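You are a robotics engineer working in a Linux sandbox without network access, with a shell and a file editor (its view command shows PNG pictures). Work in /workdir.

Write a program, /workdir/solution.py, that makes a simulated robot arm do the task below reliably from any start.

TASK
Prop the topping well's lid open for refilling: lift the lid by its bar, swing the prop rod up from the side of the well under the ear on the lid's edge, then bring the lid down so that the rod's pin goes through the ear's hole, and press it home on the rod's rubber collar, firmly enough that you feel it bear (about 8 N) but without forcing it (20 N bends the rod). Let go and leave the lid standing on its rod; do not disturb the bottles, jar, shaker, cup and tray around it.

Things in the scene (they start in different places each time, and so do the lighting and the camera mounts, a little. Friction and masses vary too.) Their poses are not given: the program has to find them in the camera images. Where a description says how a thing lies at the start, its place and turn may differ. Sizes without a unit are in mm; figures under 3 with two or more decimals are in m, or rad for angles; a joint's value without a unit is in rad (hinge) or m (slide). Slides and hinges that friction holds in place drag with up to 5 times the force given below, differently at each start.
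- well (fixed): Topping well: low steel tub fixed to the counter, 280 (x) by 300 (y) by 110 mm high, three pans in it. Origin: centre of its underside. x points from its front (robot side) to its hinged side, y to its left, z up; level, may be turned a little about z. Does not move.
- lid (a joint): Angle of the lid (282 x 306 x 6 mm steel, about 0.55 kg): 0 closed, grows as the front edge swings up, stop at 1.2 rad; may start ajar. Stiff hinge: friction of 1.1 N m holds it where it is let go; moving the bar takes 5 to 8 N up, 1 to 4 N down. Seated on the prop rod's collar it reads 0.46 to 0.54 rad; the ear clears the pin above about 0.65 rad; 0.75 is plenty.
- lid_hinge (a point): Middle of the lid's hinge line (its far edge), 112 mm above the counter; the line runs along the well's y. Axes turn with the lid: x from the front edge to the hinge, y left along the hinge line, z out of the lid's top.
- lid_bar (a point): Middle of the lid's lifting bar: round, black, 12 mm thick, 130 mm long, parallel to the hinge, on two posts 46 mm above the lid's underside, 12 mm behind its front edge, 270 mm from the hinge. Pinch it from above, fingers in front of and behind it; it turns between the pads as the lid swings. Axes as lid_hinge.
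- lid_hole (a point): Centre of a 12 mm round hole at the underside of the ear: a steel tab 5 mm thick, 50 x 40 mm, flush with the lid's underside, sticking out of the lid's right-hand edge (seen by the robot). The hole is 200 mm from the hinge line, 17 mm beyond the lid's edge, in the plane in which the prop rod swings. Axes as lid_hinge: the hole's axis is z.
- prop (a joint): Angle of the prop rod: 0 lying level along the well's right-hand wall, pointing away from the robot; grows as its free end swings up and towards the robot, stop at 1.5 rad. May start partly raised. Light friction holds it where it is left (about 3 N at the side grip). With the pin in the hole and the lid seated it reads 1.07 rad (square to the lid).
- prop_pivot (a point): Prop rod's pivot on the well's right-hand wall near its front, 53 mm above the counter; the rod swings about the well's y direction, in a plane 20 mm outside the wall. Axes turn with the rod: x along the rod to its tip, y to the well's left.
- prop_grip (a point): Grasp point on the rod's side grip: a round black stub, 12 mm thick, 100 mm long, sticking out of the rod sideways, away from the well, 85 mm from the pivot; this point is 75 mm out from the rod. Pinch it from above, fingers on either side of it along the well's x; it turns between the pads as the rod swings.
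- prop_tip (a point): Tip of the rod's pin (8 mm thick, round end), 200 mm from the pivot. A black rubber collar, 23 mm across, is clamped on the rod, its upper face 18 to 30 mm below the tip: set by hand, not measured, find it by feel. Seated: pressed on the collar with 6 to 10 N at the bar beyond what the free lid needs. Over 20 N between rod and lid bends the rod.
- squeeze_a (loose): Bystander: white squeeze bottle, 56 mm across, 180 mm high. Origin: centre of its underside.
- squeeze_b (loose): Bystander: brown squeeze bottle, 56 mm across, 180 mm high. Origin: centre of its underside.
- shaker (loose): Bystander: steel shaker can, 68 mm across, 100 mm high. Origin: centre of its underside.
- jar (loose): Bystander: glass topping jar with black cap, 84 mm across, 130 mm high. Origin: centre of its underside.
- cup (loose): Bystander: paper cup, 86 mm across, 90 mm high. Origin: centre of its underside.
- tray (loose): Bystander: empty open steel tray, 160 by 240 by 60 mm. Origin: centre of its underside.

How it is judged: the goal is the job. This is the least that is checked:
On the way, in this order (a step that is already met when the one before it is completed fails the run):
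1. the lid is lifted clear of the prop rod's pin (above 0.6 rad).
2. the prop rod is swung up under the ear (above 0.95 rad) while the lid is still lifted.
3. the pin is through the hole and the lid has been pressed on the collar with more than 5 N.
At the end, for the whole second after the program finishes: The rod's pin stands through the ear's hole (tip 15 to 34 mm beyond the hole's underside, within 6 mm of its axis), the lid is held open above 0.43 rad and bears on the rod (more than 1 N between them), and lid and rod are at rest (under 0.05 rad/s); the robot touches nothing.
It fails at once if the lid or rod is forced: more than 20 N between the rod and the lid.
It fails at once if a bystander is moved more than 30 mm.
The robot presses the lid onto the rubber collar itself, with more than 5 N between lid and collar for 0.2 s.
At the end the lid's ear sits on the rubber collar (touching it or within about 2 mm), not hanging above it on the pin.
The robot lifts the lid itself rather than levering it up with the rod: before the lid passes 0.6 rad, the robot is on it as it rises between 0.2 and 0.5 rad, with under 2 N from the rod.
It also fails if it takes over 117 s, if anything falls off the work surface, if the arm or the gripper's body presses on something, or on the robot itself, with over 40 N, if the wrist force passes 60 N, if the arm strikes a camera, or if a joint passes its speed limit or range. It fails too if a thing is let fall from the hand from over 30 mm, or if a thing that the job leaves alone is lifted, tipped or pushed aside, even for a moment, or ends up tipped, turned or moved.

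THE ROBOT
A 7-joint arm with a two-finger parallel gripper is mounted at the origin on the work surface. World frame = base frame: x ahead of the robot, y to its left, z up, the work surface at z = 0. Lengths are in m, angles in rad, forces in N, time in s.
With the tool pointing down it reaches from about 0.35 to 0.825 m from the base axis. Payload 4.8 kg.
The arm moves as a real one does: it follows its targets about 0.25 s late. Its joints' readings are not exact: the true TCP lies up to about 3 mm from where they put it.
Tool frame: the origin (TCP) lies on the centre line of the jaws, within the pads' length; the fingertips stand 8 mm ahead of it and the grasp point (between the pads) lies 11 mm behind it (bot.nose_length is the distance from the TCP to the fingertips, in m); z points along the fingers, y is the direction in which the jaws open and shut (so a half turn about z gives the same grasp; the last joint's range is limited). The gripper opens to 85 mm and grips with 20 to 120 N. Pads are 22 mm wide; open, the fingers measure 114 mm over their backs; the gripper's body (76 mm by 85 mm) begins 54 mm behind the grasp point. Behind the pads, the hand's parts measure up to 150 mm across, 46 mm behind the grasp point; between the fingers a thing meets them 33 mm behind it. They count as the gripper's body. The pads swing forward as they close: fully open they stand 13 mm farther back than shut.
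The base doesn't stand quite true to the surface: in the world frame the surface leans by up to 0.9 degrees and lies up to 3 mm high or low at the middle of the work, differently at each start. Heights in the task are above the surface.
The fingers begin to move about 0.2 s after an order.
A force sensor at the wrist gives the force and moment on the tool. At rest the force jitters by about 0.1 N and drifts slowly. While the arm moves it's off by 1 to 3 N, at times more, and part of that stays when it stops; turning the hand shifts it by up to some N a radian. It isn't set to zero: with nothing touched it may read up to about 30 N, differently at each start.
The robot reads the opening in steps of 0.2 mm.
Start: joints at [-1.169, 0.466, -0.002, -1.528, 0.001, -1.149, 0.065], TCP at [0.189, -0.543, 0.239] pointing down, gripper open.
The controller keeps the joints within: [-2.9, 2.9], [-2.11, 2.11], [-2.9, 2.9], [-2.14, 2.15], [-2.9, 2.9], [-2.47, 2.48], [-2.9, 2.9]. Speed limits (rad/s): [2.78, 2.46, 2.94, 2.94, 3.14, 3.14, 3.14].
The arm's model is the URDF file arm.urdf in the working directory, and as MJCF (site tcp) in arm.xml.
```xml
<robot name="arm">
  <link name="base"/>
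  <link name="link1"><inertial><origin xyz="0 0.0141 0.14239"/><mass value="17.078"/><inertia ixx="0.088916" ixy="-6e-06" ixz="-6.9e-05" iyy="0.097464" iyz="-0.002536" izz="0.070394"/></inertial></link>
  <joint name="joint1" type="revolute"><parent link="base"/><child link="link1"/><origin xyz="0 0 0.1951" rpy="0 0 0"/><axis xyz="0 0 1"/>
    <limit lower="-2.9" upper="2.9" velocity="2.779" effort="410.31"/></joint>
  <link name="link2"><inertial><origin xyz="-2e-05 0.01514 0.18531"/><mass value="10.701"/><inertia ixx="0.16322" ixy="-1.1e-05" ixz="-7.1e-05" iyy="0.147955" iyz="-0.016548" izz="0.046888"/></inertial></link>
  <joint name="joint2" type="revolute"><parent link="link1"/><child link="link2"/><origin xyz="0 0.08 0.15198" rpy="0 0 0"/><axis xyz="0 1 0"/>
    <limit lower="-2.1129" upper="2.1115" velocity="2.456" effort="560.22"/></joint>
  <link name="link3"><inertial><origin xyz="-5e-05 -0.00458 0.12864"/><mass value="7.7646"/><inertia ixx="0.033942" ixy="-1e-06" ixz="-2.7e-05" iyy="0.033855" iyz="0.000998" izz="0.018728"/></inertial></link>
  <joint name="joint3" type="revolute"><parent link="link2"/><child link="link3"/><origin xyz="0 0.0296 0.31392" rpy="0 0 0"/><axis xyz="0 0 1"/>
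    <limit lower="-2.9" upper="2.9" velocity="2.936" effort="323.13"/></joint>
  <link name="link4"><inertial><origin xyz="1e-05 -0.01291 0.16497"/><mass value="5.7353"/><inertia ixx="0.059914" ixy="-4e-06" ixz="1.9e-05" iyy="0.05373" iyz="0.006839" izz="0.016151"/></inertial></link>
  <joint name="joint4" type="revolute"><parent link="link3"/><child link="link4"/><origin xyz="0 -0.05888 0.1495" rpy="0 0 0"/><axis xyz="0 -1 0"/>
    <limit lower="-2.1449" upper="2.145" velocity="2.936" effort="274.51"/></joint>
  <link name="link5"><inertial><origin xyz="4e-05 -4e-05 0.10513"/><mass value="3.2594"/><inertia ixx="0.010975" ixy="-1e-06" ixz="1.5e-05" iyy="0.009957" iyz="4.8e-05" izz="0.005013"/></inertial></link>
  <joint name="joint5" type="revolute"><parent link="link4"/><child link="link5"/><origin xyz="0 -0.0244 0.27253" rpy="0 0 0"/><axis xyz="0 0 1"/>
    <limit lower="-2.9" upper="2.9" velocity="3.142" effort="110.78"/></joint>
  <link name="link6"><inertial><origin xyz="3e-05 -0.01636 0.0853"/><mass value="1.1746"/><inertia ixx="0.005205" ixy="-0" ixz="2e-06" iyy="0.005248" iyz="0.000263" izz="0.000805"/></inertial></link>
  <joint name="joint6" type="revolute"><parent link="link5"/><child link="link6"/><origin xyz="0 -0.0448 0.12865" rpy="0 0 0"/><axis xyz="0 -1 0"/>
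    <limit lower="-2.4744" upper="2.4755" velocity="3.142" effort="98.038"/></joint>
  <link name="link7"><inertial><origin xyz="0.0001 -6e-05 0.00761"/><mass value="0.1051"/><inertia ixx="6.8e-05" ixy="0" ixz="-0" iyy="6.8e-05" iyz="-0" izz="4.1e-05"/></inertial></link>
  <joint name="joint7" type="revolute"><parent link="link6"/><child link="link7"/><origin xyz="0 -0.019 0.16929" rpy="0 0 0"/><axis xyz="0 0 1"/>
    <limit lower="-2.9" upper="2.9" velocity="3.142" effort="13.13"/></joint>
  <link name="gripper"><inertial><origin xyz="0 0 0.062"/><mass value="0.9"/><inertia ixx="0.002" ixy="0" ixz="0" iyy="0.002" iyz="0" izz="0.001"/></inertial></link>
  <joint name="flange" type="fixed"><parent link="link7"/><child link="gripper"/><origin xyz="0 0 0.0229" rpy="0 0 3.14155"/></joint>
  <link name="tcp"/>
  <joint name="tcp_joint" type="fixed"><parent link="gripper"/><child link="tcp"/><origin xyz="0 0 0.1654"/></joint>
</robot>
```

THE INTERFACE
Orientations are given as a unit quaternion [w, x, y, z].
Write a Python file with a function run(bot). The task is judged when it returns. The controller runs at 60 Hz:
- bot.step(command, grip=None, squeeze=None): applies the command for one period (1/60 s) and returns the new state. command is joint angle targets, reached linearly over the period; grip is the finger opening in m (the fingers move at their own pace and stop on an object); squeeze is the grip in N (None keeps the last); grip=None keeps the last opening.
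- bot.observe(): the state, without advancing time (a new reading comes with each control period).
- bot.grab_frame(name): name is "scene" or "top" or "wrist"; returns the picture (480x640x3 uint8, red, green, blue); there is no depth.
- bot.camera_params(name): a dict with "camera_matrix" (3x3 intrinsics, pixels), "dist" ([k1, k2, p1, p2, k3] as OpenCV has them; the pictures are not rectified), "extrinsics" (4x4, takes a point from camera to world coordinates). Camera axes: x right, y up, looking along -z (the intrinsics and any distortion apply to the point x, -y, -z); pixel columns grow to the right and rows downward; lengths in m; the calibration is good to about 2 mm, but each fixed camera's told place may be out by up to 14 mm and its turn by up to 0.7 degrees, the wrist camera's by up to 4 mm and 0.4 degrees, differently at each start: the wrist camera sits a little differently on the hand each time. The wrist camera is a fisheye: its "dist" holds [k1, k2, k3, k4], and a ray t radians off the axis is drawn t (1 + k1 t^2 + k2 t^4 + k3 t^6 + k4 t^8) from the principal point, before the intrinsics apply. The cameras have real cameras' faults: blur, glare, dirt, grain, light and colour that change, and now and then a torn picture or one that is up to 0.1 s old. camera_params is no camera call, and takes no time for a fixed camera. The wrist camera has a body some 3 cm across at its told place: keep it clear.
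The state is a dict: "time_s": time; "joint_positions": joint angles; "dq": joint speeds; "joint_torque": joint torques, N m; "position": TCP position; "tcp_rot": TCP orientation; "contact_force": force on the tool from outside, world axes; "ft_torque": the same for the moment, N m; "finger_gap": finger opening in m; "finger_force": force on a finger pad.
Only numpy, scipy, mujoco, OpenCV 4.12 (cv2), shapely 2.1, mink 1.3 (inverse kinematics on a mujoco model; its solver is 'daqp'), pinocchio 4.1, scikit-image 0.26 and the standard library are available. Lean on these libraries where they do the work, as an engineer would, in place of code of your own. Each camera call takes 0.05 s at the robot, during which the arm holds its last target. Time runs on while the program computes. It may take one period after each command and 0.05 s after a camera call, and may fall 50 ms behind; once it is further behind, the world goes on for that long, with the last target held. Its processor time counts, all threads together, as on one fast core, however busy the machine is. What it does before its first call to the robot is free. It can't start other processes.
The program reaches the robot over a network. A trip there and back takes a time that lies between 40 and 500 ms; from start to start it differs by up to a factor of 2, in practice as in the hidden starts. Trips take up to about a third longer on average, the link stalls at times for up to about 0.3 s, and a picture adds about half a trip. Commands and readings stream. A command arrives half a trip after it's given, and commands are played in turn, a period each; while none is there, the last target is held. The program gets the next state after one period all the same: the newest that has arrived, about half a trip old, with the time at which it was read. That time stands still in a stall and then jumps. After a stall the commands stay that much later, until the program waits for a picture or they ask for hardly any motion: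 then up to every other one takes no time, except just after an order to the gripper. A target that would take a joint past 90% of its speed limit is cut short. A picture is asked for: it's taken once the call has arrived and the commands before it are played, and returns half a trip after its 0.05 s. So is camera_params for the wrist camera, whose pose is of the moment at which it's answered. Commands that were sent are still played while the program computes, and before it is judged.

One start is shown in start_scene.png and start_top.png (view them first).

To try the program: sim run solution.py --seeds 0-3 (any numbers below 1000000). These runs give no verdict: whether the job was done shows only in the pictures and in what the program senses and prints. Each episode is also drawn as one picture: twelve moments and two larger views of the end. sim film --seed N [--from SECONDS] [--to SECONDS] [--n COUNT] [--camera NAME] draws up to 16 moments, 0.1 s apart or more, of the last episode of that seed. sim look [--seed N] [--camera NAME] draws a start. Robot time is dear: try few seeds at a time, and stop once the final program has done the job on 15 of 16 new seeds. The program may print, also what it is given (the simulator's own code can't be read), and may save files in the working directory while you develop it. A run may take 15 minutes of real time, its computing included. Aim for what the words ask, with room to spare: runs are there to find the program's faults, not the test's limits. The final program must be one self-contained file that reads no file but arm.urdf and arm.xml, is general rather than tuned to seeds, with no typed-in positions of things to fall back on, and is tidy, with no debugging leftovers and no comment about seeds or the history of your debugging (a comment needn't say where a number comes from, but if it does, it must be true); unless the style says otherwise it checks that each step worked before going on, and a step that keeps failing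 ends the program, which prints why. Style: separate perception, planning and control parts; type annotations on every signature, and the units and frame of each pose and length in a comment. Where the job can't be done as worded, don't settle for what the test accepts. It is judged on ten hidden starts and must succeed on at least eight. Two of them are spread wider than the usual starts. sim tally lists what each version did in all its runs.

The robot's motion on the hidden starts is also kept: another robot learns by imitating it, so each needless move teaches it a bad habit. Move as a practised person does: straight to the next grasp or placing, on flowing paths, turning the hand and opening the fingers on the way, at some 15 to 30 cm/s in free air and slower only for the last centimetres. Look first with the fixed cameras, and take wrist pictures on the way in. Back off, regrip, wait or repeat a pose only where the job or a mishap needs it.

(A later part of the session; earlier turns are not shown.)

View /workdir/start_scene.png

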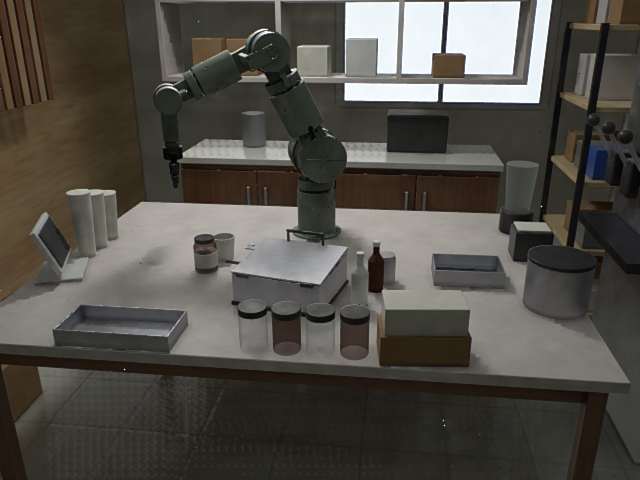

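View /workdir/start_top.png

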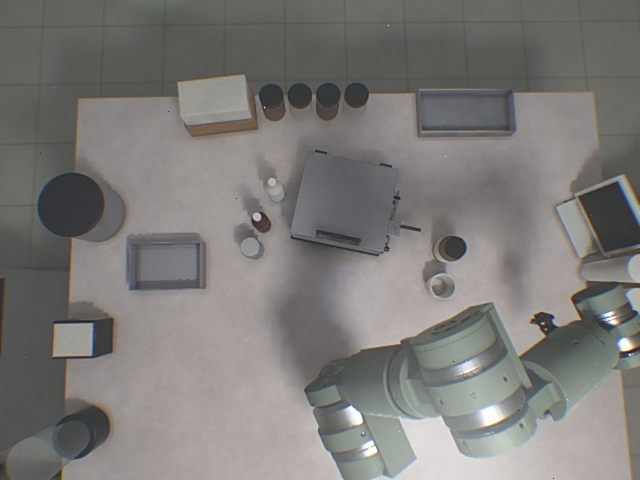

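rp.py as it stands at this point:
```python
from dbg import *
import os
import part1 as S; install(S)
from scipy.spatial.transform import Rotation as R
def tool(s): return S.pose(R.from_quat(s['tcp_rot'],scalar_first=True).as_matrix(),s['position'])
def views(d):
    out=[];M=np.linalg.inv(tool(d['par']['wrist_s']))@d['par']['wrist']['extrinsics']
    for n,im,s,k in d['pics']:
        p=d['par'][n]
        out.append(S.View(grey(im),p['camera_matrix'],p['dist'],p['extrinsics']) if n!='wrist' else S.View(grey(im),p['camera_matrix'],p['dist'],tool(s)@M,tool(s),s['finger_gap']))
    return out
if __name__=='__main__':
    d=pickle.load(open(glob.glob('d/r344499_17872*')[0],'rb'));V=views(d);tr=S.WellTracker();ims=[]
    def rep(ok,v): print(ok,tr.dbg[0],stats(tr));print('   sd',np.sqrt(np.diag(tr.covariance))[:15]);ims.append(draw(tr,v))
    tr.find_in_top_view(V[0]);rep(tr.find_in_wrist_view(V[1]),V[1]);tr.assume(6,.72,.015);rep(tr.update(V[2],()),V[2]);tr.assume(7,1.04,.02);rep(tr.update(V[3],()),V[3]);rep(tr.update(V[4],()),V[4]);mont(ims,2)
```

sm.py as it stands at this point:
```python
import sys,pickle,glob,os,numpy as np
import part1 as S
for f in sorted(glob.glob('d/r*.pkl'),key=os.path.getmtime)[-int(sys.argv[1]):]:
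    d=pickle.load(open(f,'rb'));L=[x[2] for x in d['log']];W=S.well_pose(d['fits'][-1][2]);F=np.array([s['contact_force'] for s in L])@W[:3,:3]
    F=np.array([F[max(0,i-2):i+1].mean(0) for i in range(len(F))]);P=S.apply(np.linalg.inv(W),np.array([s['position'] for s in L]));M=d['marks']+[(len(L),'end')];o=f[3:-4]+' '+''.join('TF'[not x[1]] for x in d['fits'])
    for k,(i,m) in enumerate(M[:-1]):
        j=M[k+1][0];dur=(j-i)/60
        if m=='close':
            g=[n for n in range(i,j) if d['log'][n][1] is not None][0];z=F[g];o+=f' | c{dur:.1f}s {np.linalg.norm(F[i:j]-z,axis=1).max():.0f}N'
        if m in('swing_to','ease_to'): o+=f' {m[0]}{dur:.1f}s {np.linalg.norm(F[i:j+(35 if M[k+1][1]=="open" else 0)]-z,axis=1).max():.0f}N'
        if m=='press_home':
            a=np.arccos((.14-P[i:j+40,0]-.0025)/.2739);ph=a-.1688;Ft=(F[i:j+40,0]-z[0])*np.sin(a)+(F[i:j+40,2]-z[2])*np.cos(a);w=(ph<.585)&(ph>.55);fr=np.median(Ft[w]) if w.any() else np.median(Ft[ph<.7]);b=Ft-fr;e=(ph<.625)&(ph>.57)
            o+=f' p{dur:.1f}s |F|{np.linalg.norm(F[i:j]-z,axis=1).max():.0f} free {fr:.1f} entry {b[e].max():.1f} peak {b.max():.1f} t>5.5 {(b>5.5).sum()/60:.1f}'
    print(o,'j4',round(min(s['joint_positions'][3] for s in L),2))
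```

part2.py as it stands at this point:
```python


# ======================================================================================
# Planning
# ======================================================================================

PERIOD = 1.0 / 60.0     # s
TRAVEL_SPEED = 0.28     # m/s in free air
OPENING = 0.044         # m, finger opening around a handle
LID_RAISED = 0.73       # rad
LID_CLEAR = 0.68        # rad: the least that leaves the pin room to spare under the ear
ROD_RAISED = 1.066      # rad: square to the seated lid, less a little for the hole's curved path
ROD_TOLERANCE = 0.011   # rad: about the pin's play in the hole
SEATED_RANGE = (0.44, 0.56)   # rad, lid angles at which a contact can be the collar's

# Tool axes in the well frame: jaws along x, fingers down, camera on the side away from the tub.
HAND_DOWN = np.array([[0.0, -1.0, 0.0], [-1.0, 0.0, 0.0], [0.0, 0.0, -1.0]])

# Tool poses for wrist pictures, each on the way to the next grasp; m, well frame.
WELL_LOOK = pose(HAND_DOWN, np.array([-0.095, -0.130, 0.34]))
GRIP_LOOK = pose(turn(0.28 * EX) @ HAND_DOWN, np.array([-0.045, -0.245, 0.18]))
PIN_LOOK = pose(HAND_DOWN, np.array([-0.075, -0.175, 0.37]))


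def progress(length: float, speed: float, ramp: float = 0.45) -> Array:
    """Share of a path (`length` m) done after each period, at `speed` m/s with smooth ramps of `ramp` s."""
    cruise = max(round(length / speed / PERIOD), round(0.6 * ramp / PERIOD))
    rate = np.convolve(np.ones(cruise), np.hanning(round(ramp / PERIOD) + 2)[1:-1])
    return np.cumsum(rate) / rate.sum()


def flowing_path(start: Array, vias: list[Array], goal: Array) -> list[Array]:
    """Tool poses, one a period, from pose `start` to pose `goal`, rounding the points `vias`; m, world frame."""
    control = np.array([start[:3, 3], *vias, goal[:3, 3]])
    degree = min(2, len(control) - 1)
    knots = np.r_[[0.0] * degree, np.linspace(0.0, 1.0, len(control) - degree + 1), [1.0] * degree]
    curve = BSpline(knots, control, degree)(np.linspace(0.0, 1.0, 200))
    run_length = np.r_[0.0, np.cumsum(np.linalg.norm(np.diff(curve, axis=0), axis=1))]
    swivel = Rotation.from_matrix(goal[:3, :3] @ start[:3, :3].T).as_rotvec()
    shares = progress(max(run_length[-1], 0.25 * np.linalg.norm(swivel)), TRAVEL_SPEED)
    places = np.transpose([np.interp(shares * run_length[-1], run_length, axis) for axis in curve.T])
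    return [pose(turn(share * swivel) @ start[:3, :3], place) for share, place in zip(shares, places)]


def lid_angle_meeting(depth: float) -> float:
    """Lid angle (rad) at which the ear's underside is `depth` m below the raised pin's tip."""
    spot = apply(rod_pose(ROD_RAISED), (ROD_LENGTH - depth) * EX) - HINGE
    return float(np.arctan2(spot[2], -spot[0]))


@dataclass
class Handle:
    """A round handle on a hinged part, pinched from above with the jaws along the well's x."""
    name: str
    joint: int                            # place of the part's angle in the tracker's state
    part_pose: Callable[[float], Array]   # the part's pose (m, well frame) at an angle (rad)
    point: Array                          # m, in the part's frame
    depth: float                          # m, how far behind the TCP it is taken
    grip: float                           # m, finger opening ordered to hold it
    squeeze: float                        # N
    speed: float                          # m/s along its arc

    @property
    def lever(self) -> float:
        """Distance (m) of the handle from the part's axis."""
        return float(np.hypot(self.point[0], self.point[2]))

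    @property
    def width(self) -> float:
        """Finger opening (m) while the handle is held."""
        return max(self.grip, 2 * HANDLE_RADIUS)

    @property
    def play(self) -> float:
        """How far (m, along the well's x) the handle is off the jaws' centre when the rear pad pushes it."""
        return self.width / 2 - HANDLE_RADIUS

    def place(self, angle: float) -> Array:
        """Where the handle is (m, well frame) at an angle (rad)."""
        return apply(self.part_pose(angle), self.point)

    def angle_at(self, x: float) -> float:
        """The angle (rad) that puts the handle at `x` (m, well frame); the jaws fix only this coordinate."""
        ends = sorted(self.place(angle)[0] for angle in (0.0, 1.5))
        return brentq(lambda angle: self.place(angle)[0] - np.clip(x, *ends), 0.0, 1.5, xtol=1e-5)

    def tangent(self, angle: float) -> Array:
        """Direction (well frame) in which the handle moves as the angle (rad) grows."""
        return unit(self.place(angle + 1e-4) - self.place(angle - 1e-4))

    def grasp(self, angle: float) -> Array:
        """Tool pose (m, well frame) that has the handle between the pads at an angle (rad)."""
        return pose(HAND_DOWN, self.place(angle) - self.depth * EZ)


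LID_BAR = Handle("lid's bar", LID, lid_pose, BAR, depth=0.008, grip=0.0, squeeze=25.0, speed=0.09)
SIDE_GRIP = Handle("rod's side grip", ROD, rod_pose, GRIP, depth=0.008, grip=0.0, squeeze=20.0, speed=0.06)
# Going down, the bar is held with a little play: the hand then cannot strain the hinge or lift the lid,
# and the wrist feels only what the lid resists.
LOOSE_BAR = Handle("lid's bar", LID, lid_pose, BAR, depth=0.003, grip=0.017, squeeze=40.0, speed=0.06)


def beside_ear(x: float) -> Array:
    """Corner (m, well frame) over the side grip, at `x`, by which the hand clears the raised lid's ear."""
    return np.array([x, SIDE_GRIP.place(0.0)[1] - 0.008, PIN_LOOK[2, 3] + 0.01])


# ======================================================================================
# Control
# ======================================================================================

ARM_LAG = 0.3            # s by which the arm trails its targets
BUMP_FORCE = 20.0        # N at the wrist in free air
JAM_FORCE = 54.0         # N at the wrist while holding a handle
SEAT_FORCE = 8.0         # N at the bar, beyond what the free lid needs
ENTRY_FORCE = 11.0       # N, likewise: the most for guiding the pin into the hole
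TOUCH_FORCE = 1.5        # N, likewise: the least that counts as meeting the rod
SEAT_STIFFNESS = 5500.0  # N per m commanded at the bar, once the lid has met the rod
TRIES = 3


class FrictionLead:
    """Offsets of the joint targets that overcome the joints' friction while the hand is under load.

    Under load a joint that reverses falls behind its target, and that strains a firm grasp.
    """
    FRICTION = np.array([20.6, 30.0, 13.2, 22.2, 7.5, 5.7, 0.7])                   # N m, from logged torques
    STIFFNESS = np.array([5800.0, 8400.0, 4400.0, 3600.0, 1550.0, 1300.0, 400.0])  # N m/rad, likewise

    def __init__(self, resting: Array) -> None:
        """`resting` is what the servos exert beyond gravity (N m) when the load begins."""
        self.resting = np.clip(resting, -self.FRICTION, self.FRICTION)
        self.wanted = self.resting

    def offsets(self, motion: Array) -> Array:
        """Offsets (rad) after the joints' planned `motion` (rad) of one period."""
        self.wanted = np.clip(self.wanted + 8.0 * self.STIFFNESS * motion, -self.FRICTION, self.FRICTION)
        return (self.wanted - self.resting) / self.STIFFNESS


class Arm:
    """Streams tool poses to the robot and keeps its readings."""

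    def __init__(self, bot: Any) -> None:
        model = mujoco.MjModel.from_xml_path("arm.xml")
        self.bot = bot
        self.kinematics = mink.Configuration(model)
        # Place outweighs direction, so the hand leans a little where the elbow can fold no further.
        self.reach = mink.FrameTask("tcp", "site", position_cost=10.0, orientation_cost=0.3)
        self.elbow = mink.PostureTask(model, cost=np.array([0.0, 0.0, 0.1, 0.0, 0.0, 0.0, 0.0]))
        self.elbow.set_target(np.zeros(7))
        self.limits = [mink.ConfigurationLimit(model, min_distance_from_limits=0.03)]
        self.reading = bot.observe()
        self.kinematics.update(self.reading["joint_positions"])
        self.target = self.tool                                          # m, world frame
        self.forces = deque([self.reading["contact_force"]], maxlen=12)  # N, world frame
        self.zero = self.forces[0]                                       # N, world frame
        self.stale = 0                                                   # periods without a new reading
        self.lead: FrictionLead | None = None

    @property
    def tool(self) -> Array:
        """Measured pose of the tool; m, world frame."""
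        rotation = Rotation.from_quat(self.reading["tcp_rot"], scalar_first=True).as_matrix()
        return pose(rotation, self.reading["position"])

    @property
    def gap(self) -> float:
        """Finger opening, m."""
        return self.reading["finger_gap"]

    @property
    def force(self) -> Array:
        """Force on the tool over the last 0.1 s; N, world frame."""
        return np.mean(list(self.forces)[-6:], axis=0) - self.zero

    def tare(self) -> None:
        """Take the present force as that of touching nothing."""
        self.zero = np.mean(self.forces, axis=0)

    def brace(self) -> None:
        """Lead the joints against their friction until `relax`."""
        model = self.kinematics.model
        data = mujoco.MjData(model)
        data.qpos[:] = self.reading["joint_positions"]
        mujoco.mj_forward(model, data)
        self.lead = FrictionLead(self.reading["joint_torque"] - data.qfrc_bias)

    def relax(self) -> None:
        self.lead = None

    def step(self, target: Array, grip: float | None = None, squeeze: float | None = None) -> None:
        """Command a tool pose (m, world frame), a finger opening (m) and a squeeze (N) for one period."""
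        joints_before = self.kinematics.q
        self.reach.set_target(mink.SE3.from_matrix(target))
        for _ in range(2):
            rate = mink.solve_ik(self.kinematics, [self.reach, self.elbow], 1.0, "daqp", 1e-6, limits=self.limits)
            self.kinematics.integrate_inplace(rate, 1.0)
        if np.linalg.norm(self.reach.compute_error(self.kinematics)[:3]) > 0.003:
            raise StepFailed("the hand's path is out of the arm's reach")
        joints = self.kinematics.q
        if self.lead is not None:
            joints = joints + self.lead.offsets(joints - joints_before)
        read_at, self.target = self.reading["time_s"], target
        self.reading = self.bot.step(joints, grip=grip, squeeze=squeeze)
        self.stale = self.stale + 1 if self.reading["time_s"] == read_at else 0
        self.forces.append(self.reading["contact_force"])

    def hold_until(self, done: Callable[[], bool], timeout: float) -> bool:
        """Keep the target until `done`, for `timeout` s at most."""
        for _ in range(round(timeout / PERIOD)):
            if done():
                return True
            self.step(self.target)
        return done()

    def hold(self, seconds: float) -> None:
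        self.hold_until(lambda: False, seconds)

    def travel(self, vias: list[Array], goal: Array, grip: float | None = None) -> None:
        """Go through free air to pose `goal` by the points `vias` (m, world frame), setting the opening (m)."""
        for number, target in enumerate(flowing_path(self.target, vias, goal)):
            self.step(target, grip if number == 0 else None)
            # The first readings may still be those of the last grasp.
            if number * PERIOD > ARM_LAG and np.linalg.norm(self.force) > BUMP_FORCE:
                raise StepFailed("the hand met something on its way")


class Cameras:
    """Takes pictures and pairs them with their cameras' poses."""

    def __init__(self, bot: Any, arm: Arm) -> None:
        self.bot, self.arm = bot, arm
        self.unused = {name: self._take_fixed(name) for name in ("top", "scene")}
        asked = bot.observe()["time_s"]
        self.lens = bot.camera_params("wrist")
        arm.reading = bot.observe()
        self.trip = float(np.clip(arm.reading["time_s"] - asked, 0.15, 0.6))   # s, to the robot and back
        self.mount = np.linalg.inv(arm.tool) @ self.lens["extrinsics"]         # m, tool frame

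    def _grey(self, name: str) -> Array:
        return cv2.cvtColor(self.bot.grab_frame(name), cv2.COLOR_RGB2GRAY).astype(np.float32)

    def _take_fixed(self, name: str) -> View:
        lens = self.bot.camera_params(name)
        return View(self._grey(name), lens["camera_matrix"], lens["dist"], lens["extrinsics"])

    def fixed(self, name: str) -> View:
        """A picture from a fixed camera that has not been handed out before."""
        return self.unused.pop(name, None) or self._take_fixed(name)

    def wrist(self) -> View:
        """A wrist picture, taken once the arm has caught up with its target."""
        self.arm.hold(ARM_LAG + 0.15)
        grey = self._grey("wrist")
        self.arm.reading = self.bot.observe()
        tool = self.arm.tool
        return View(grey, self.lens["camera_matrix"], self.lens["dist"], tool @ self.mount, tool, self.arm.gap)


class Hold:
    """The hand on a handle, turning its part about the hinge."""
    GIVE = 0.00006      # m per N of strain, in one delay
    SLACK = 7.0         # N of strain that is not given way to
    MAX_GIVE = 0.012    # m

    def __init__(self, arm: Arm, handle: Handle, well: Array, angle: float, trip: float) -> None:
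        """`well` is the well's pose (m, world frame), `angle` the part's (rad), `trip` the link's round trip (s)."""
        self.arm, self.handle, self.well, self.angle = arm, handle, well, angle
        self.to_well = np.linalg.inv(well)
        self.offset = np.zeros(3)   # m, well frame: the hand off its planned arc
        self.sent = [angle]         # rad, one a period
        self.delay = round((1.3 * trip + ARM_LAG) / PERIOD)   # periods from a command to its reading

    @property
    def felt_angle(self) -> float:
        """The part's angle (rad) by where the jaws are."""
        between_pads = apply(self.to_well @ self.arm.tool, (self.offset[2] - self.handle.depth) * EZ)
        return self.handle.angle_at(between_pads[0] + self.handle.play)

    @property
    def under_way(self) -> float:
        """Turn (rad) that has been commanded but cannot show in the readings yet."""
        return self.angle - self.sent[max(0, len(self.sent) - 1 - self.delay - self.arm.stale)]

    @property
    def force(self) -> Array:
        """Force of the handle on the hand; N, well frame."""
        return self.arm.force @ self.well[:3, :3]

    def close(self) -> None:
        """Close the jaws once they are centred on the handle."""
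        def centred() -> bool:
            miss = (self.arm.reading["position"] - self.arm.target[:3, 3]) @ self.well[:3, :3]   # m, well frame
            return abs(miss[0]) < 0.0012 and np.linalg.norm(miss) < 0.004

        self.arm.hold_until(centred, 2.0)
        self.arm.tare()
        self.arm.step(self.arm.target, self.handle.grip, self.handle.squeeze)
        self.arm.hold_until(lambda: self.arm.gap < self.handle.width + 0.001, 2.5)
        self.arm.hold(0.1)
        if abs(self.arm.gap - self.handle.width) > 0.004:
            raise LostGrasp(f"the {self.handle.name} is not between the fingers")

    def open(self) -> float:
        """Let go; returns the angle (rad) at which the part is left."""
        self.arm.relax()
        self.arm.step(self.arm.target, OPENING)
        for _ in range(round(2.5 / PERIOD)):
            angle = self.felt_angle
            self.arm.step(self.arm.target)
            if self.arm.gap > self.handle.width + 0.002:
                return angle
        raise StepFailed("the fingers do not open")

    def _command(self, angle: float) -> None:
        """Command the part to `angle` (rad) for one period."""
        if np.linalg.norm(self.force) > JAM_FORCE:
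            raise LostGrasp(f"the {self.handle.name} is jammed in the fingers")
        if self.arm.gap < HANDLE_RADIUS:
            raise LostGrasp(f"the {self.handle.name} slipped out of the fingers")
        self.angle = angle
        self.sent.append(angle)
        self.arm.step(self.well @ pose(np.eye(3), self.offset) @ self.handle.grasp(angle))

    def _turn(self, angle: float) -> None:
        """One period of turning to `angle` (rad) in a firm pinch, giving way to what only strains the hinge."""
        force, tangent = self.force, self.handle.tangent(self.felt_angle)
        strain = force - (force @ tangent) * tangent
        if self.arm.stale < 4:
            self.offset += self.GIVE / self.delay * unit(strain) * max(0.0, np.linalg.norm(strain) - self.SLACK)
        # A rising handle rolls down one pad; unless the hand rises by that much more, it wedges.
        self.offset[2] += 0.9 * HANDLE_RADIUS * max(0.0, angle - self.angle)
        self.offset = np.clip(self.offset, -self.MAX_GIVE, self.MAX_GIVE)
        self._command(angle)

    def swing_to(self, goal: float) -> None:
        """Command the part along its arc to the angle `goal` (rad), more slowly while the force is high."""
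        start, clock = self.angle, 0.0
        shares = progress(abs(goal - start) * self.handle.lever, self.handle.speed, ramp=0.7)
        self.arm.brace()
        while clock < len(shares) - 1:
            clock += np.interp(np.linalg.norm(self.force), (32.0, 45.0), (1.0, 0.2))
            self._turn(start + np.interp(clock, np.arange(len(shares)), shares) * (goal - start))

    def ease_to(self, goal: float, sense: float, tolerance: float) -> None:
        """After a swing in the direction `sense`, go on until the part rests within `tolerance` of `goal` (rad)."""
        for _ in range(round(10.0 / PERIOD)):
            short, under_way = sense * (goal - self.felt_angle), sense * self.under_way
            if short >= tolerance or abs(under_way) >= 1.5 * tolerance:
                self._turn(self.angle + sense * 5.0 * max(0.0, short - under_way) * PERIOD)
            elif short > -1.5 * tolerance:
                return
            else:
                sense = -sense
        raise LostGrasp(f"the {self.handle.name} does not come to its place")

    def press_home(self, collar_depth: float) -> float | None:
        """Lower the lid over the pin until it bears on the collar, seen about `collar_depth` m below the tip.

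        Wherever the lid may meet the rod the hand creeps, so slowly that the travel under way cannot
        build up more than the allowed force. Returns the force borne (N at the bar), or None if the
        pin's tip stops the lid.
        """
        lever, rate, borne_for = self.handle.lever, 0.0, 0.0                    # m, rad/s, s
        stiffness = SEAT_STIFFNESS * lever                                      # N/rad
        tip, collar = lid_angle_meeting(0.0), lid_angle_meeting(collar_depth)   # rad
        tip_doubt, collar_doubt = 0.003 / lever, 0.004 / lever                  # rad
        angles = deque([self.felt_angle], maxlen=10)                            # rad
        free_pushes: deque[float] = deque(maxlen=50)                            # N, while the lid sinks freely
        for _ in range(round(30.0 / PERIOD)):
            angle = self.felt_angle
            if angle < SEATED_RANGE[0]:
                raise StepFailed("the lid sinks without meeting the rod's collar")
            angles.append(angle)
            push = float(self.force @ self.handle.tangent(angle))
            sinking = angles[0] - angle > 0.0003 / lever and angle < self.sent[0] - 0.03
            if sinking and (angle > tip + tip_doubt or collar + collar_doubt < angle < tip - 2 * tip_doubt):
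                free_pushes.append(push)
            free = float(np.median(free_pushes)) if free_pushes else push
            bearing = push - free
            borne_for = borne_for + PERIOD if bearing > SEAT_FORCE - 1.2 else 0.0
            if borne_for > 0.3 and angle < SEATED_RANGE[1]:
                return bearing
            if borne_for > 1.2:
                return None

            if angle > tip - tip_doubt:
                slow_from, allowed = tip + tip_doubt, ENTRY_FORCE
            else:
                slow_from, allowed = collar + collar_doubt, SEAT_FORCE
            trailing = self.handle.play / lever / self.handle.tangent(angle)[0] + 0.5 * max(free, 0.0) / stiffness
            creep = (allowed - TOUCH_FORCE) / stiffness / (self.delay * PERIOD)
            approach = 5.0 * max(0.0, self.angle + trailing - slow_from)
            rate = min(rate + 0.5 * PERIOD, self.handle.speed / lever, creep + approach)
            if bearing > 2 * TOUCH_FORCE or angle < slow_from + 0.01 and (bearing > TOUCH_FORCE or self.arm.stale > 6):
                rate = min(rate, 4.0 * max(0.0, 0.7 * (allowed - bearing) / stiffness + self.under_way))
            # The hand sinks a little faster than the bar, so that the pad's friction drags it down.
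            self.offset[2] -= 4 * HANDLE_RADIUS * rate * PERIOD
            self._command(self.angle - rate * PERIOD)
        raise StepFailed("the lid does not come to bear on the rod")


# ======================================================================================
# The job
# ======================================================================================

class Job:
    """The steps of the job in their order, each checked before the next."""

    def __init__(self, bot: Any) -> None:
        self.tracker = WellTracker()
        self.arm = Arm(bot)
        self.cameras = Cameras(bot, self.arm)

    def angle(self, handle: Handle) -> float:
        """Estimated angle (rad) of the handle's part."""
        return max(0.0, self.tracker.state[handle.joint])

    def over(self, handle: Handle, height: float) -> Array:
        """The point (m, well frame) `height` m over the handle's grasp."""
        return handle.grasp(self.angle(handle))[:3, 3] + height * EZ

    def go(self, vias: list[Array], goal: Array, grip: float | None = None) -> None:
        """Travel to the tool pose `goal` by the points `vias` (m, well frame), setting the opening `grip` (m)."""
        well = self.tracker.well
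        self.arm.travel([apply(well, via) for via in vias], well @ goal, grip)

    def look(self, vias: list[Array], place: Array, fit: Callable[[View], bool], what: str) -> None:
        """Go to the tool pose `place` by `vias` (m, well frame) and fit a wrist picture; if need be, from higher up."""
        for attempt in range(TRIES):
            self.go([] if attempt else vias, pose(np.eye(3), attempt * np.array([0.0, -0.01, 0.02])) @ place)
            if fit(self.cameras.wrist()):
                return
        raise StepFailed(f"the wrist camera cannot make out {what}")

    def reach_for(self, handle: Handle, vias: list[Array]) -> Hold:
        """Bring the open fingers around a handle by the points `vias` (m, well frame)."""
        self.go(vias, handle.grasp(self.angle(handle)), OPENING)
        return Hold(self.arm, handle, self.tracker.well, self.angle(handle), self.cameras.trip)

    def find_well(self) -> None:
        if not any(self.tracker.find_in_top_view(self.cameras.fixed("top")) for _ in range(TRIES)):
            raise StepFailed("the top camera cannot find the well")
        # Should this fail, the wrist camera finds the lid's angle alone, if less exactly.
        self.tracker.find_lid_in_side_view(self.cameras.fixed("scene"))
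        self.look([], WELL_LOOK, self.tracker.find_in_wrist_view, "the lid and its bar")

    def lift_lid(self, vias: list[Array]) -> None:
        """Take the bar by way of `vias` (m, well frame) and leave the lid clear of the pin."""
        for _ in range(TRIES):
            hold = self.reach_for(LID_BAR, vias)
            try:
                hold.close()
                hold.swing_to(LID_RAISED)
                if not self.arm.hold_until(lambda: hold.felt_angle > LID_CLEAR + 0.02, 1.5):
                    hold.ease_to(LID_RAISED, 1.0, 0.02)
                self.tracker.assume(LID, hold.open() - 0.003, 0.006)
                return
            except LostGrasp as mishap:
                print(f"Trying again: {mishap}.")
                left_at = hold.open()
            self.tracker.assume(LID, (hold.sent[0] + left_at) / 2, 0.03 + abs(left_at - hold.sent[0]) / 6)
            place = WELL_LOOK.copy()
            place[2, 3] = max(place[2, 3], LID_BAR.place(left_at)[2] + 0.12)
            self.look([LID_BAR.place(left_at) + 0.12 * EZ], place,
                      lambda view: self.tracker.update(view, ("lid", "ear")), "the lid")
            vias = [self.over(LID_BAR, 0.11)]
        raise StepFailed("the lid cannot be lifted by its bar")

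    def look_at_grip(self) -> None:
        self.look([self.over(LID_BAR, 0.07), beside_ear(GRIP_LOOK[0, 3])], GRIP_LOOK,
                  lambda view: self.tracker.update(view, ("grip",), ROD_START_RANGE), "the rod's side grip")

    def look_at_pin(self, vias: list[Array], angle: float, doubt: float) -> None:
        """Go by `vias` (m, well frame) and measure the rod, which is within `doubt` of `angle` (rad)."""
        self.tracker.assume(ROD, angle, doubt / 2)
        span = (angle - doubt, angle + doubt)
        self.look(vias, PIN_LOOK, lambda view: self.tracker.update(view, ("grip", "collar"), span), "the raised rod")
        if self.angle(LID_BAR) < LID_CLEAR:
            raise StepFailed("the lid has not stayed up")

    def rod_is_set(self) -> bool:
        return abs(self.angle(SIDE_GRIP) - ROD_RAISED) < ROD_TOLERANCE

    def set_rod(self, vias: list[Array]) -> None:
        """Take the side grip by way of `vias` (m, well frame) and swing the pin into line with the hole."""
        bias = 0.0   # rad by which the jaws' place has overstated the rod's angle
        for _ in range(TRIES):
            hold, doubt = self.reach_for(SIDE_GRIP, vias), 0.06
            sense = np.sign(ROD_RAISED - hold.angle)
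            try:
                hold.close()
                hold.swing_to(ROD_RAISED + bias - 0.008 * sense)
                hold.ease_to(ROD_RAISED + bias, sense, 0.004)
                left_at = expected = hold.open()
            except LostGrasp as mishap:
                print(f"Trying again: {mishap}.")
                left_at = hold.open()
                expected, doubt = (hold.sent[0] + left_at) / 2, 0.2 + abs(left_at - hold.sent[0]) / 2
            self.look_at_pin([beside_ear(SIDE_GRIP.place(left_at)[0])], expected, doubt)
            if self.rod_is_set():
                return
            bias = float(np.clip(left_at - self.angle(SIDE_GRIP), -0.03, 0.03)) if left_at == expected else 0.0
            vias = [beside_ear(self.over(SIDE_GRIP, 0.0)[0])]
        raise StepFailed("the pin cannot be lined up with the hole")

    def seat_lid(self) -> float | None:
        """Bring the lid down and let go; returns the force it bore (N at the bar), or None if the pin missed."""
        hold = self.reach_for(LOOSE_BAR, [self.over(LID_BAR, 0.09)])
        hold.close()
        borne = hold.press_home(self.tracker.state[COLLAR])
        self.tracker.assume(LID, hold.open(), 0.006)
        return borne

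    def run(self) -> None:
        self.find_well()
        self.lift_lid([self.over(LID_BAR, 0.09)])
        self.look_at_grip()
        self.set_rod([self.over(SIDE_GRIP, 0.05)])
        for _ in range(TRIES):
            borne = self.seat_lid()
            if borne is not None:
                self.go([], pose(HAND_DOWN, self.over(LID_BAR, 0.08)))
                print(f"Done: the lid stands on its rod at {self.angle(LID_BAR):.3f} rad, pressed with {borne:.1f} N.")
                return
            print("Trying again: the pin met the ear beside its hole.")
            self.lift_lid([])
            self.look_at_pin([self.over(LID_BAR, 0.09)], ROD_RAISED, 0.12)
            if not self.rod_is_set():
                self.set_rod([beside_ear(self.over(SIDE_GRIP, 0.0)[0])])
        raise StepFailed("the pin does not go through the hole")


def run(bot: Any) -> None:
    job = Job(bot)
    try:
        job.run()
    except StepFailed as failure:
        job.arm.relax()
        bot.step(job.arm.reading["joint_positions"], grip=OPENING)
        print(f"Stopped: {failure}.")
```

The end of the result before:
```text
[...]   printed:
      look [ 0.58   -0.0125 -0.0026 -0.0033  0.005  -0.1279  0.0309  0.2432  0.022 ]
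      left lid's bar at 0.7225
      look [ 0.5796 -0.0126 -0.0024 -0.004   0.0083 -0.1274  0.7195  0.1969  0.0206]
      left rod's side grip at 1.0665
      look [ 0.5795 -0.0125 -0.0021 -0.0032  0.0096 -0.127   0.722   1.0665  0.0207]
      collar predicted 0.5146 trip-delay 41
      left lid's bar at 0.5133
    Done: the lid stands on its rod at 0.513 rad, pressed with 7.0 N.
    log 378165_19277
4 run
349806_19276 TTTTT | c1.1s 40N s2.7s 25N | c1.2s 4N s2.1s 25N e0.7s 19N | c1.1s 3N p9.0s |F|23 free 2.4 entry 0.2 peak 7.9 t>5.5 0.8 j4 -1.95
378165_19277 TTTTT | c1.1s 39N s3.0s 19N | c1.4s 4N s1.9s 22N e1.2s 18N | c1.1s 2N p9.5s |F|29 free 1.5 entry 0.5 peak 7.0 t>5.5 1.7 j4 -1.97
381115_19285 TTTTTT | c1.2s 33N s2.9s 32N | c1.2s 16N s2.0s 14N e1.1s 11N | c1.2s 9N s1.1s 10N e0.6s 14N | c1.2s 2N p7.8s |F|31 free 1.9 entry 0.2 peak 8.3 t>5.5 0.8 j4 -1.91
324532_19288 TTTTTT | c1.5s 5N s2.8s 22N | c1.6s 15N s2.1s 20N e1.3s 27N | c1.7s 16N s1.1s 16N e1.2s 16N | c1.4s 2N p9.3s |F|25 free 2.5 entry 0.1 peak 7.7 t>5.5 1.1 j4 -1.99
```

```bash
cd /workdir; cat > t12.py <<'E'
from rp import *
for f in sorted(glob.glob('d/r*.pkl'),key=os.path.getmtime)[3:]:
    d=pickle.load(open(f,'rb'));L=[x[2] for x in d['log']];fits=d['fits'];pics=d['pics']
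    wi=[k for k,p in enumerate(pics) if p[0]=='wrist']
    if len(wi)<3: continue
    cl=[i for i,x in enumerate(d['log']) if x[1]==0.0];op=[i for i,x in enumerate(d['log']) if x[1]==0.044];o=f[3:-4]
    for n,(c,st) in enumerate(zip(cl[:2],[fits[wi[0]][2],fits[wi[1]][2]])):
        W=S.well_pose(st);Wi=np.linalg.inv(W);P=lambda i:S.apply(Wi@tool(L[i]),np.array([0,0,-.008]));F=lambda i:(np.mean([L[k]['contact_force'] for k in range(i-2,i+3)],0)-L[c]['contact_force'])@W[:3,:3]
        h=S.apply(S.lid_pose(st[6]),S.BAR) if n==0 else S.apply(S.rod_pose(st[7]),S.GRIP)
        k=[i for i in range(c,c+200) if L[i]['finger_gap']<.013][0]
        o+=f' | th {st[6+n]:.2f} pre {(P(k-4)-h)[0]*1e3:+.2f}'+''.join(f' [{(P(k+m)-h)[0]*1e3:+.2f} {F(k+m)[0]:+5.1f} {F(k+m)[2]:+5.1f}]' for m in(7,22))
    e=[i for i in op if i>cl[1]][0];k=[i for i in range(e,e+200) if L[i]['finger_gap']>.0115][0]-2
    st=fits[wi[1]][2];x=S.apply(np.linalg.inv(S.well_pose(st))@tool(L[k]),np.array([0,0,-.002]))[0];seen=fits[wi[2]][2][7]
    o+=f' || stub true-hand {((-.12+.085*np.cos(seen))-x)*1e3:+.2f}mm Fx {F(k)[0]:.0f}'
    v=[np.linalg.norm(pics[k][2]['position']-S.apply(np.eye(4),__import__("survey").fk(d['log'][pics[k][3]-1][0])[0]))*1e3 for k in wi[:3]]
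    print(o,'err',np.round(v,1),'dq',np.round([np.abs(pics[k][2]['dq']).max() for k in wi[:3]],3))
E
python t12.py
```

```text
344499_18600 | th 0.02 pre +0.58 [-0.96  +1.1  +1.9] [-0.98  -0.5  +2.3] | th 0.23 pre +0.22 [+0.10  -2.6  +6.3] [+0.11  -2.8  +6.0] || stub true-hand +0.05mm Fx 11 err [1.1 2.6 0.9] dq [0.013 0.016 0.003]
344499_18706 | th 0.02 pre +0.58 [-0.96  +1.1  +1.9] [-0.98  -0.5  +2.3] | th 0.23 pre +0.21 [+0.11  -3.2  +6.0] [+0.11  -2.7  +6.1] || stub true-hand +0.05mm Fx 11 err [1.1 2.6 1. ] dq [0.013 0.016 0.006]
343226_18774 | th 0.03 pre +0.28 [+0.20  -1.0  +1.9] [+0.20  -1.0  +2.0] | th 0.07 pre +0.16 [+0.60  +0.9  +4.2] [+0.61  +1.0  +4.3] || stub true-hand -0.10mm Fx 10 err [0.5 2.6 1.6] dq [0.008 0.021 0.007]
340008_18774 | th 0.00 pre +0.14 [+0.22  +0.8  +0.1] [+0.22  +0.8  +0.0] | th 0.02 pre +0.46 [+0.36  -2.8  +5.0] [+0.37  -2.8  +5.0] || stub true-hand -0.11mm Fx 6 err [1.  3.8 1.7] dq [0.011 0.011 0.011]
342084_18776 | th 0.09 pre +0.51 [-1.02  +1.1  +1.1] [-1.05  +1.5  +1.2] | th -0.00 pre +0.25 [+0.63  +0.6  +4.5] [+0.64  +0.6  +4.6] || stub true-hand -0.26mm Fx 12 err [1.2 3.1 0.8] dq [0.014 0.016 0.005]
340008_19027 | th 0.01 pre +0.56 [-0.36  +0.4  +1.2] [-0.37  -1.2  +1.3] | th 0.02 pre +0.27 [+0.51  +0.7  +3.6] [+0.51  +0.6  +3.6] || stub true-hand -0.34mm Fx 5 err [1.4 3.6 1.5] dq [0.01  0.011 0.013]
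334565_19032 | th -0.01 pre +0.14 [-0.70  -5.8  +2.0] [-0.80  +0.6  +1.4] | th 0.18 pre +0.05 [+0.65  +2.3  +5.0] [+0.65  +2.2  +5.1] || stub true-hand -0.51mm Fx 9 err [0.9 2.6 1.7] dq [0.011 0.004 0.021]
349806_19276 | th 0.09 pre +0.67 [-1.19  -1.2  +2.1] [-1.20  -4.4  +3.2] | th 0.02 pre +0.44 [+0.44  -1.4  +3.9] [+0.41  -0.5  +2.3] || stub true-hand -0.39mm Fx 7 err [1.9 2.9 1.7] dq [0.021 0.018 0.009]
378165_19277 | th 0.03 pre +0.59 [-1.23  -4.9  +2.1] [-1.27  -4.4  +1.7] | th 0.20 pre +0.00 [+0.17  +0.5  +3.3] [+0.17  +0.3  +3.2] || stub true-hand -0.08mm Fx 8 err [1.2 2.8 1.5] dq [0.011 0.014 0.006]
381115_19285 | th 0.01 pre +0.44 [-1.20  +2.0  +1.3] [-1.19  +0.4  +1.4] | th 0.12 pre +0.38 [-0.42  +0.3  +4.4] [-0.42  +0.4  +4.5] || stub true-hand +0.69mm Fx 10 err [1.  3.8 2.1] dq [0.011 0.012 0.004]
324532_19288 | th 0.09 pre +0.16 [+0.50  +2.0  -0.8] [+0.50  +2.0  -0.8] | th 0.02 pre +0.16 [+1.44  +5.1  +3.1] [+1.44  +5.2  +3.0] || stub true-hand -1.16mm Fx 0 err [0.9 1.8 1.1] dq [0.02  0.019 0.012]
```

```bash
cd /workdir; python - <<'E'
s=open('part2.py').read()
s=s.replace('''    MAX_GIVE = 0.012    # m
''','''    MAX_GIVE = 0.012    # m
    BEND = 0.00003      # m per N by which the fingers yield sideways
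''')
s=s.replace('''        self.sent = [angle]         #''','''        self.shift = 0.0            # m, well x: the jaws' reading less the seen place of the handle in them
        self.sent = [angle]         #''')
s=s.replace('''    @property
    def felt_angle(self) -> float:
        """The part's angle (rad) by where the jaws are."""
        between_pads = apply(self.to_well @ self.arm.tool, (self.offset[2] - self.handle.depth) * EZ)
        return self.handle.angle_at(between_pads[0] + self.handle.play)
''','''    @property
    def felt_x(self) -> float:
        """Where the jaws say the handle is; m, along the well's x."""
        between_pads = apply(self.to_well @ self.arm.tool, (self.offset[2] - self.handle.depth) * EZ)
        return between_pads[0] + self.handle.play + self.BEND * self.force[0] - self.shift

    @property
    def felt_angle(self) -> float:
        """The part's angle (rad) by where the jaws are."""
        return self.handle.angle_at(self.felt_x)
''')
a=s.index("    def close(self)");b=s.index("    def open(self)")
s=s[:a]+'''    def close(self) -> None:
        """Close the jaws as they arrive about the handle, gently for the last millimetres."""
        def arrived() -> bool:
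            miss = (self.arm.reading["position"] - self.arm.target[:3, 3]) @ self.well[:3, :3]   # m, well frame
            return abs(miss[0]) < 0.002 and np.linalg.norm(miss) < 0.005

        def shut() -> bool:
            if self.handle.play > 0.0:
                return self.arm.gap < self.handle.width + 0.001
            return self.arm.reading["finger_force"] > 0.8 * self.handle.squeeze or self.arm.gap < HANDLE_RADIUS

        self.arm.hold_until(arrived, 2.0)
        self.arm.step(self.arm.target, NEARLY_SHUT, self.handle.squeeze)
        self.arm.hold(0.15)
        self.arm.tare()
        if self.handle.play == 0.0:
            for grip in np.arange(NEARLY_SHUT, self.handle.width - 0.002, -0.03 * PERIOD):
                self.arm.step(self.arm.target, grip)
        self.arm.step(self.arm.target, self.handle.grip)
        self.arm.hold_until(shut, 2.5)
        self.arm.hold(0.1)
        if abs(self.arm.gap - self.handle.width) > 0.004:
            raise LostGrasp(f"the {self.handle.name} is not between the fingers")

    def anchor(self) -> None:
        """Learn from a firm pinch, which centres the jaws on the handle, how far their reading is out."""
        self.shift += self.felt_x - self.handle.place(self.angle)[0]

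'''+s[b:]
s=s.replace("LID_RAISED = 0.73 ","NEARLY_SHUT = 0.020     # m, finger opening from which a pinch closes slowly\nLID_RAISED = 0.73 ")
s=s.replace('''        bias = 0.0   # rad by which the jaws' place has overstated the rod's angle
''','''        shift: float | None = None   # m, well x: the jaws' error, once a picture has shown it
''').replace('''                hold.swing_to(ROD_RAISED + bias - 0.008 * sense)
                hold.ease_to(ROD_RAISED + bias, sense, 0.004)
''','''                if shift is None:
                    hold.anchor()
                else:
                    hold.shift = shift
                hold.swing_to(ROD_RAISED - 0.008 * sense)
                hold.ease_to(ROD_RAISED, sense, 0.004)
''').replace('''            bias = float(np.clip(left_at - self.angle(SIDE_GRIP), -0.03, 0.03)) if left_at == expected else 0.0
''','''            error = SIDE_GRIP.place(left_at)[0] - self.over(SIDE_GRIP, 0.0)[0]   # m, well x
            shift = hold.shift + error if abs(error) < 0.003 else None
''')
s=s.replace("SEATED_RANGE = (0.44","SEATED_RANGE = (0.43").replace("ROD_TOLERANCE = 0.011 ","ROD_TOLERANCE = 0.012 ")
s=s.replace('''            self.offset[2] -= 4 * HANDLE_RADIUS * rate * PERIOD
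''','''            self.offset[2] = np.interp(self.sent[0] - self.angle, (0.0, 0.04, 0.3), (0.0, -0.004, -0.009))
''')
open('part2.py','w').write(s)
E
cat part1.py part2.py devwrap.py > dev.py; sim run dev.py --seeds 6,11,20 | grep -v drawn; python sm.py 3
```

```text
seed 6: ran (36.04 s, 0.38 s of it while the program computed)
  peaks (forces smoothed over 0.04 s; joint_speed as a share of its limit): {'wrist_N': 44.06, 'joint_speed': 0.25}
  printed:
      look [ 0.5991  0.0377 -0.0005  0.0015  0.0084 -0.0665  0.0109  0.1226  0.0241]
      left lid's bar at 0.7453
      look [ 0.5995  0.0371 -0.0006  0.0004  0.0081 -0.0653  0.7423  0.1151  0.0237]
      left rod's side grip at 1.0683
      look [ 0.5992  0.0372 -0.0002  0.0001  0.009  -0.0647  0.7471  1.0677  0.0238]
      collar predicted 0.4990 trip-delay 32
      left lid's bar at 0.4968
    Done: the lid stands on its rod at 0.497 rad, pressed with 8.1 N.
    log 381115_19422
seed 11: ran (40.48 s, 0.38 s of it while the program computed)
  peaks (forces smoothed over 0.04 s; joint_speed as a share of its limit): {'wrist_N': 19.49, 'joint_speed': 0.3}
  printed:
      look [ 0.559  -0.0337 -0.0027 -0.      0.0015 -0.2388  0.0876  0.0641  0.0269]
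      left lid's bar at 0.7324
      look [ 0.5597 -0.0335 -0.0031 -0.001   0.0004 -0.2359  0.7294  0.0248  0.0252]
      left rod's side grip at 1.0642
      look [ 0.5597 -0.0334 -0.003  -0.0033  0.0018 -0.2357  0.7338  1.0589  0.0251]
      collar predicted 0.4923 trip-delay 43
      left lid's bar at 0.4921
    Done: the lid stands on its rod at 0.492 rad, pressed with 8.1 N.
    log 324532_19427
seed 20: ran (34.54 s, 0.38 s of it while the program computed)
  peaks (forces smoothed over 0.04 s; joint_speed as a share of its limit): {'wrist_N': 23.96, 'joint_speed': 0.25}
  printed:
      look [ 0.5556  0.1433  0.0002 -0.0056 -0.0021  0.0066  0.0868  0.0452  0.03  ]
      left lid's bar at 0.7353
      look [ 0.5555  0.1439 -0.     -0.0053 -0.0026  0.0087  0.7323  0.0172  0.0287]
      left rod's side grip at 1.0737
      look [ 0.5553  0.144  -0.0001 -0.0071 -0.0009  0.009   0.7408  1.0753  0.0287]
      collar predicted 0.4743 trip-delay 30
      left lid's bar at 0.4647
    Done: the lid stands on its rod at 0.465 rad, pressed with 8.2 N.
    log 349806_19420
3 run
349806_19420 TTTTT | c1.5s 24N s2.8s 16N | c1.4s 5N s2.1s 24N e0.3s 19N | c1.1s 2N p9.1s |F|25 free 2.2 entry 0.5 peak 8.3 t>5.5 0.8 j4 -1.95
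381115_19422 TTTTT | c1.4s 16N s3.2s 44N | c1.5s 13N s2.0s 18N e2.5s 13N | c1.1s 2N p8.0s |F|22 free 2.5 entry 0.7 peak 8.3 t>5.5 0.8 j4 -1.91
324532_19427 TTTTT | c1.7s 6N s2.9s 19N | c1.7s 9N s2.1s 17N e1.8s 19N | c1.4s 3N p11.8s |F|20 free 3.1 entry 0.2 peak 8.4 t>5.5 3.4 j4 -1.99
```

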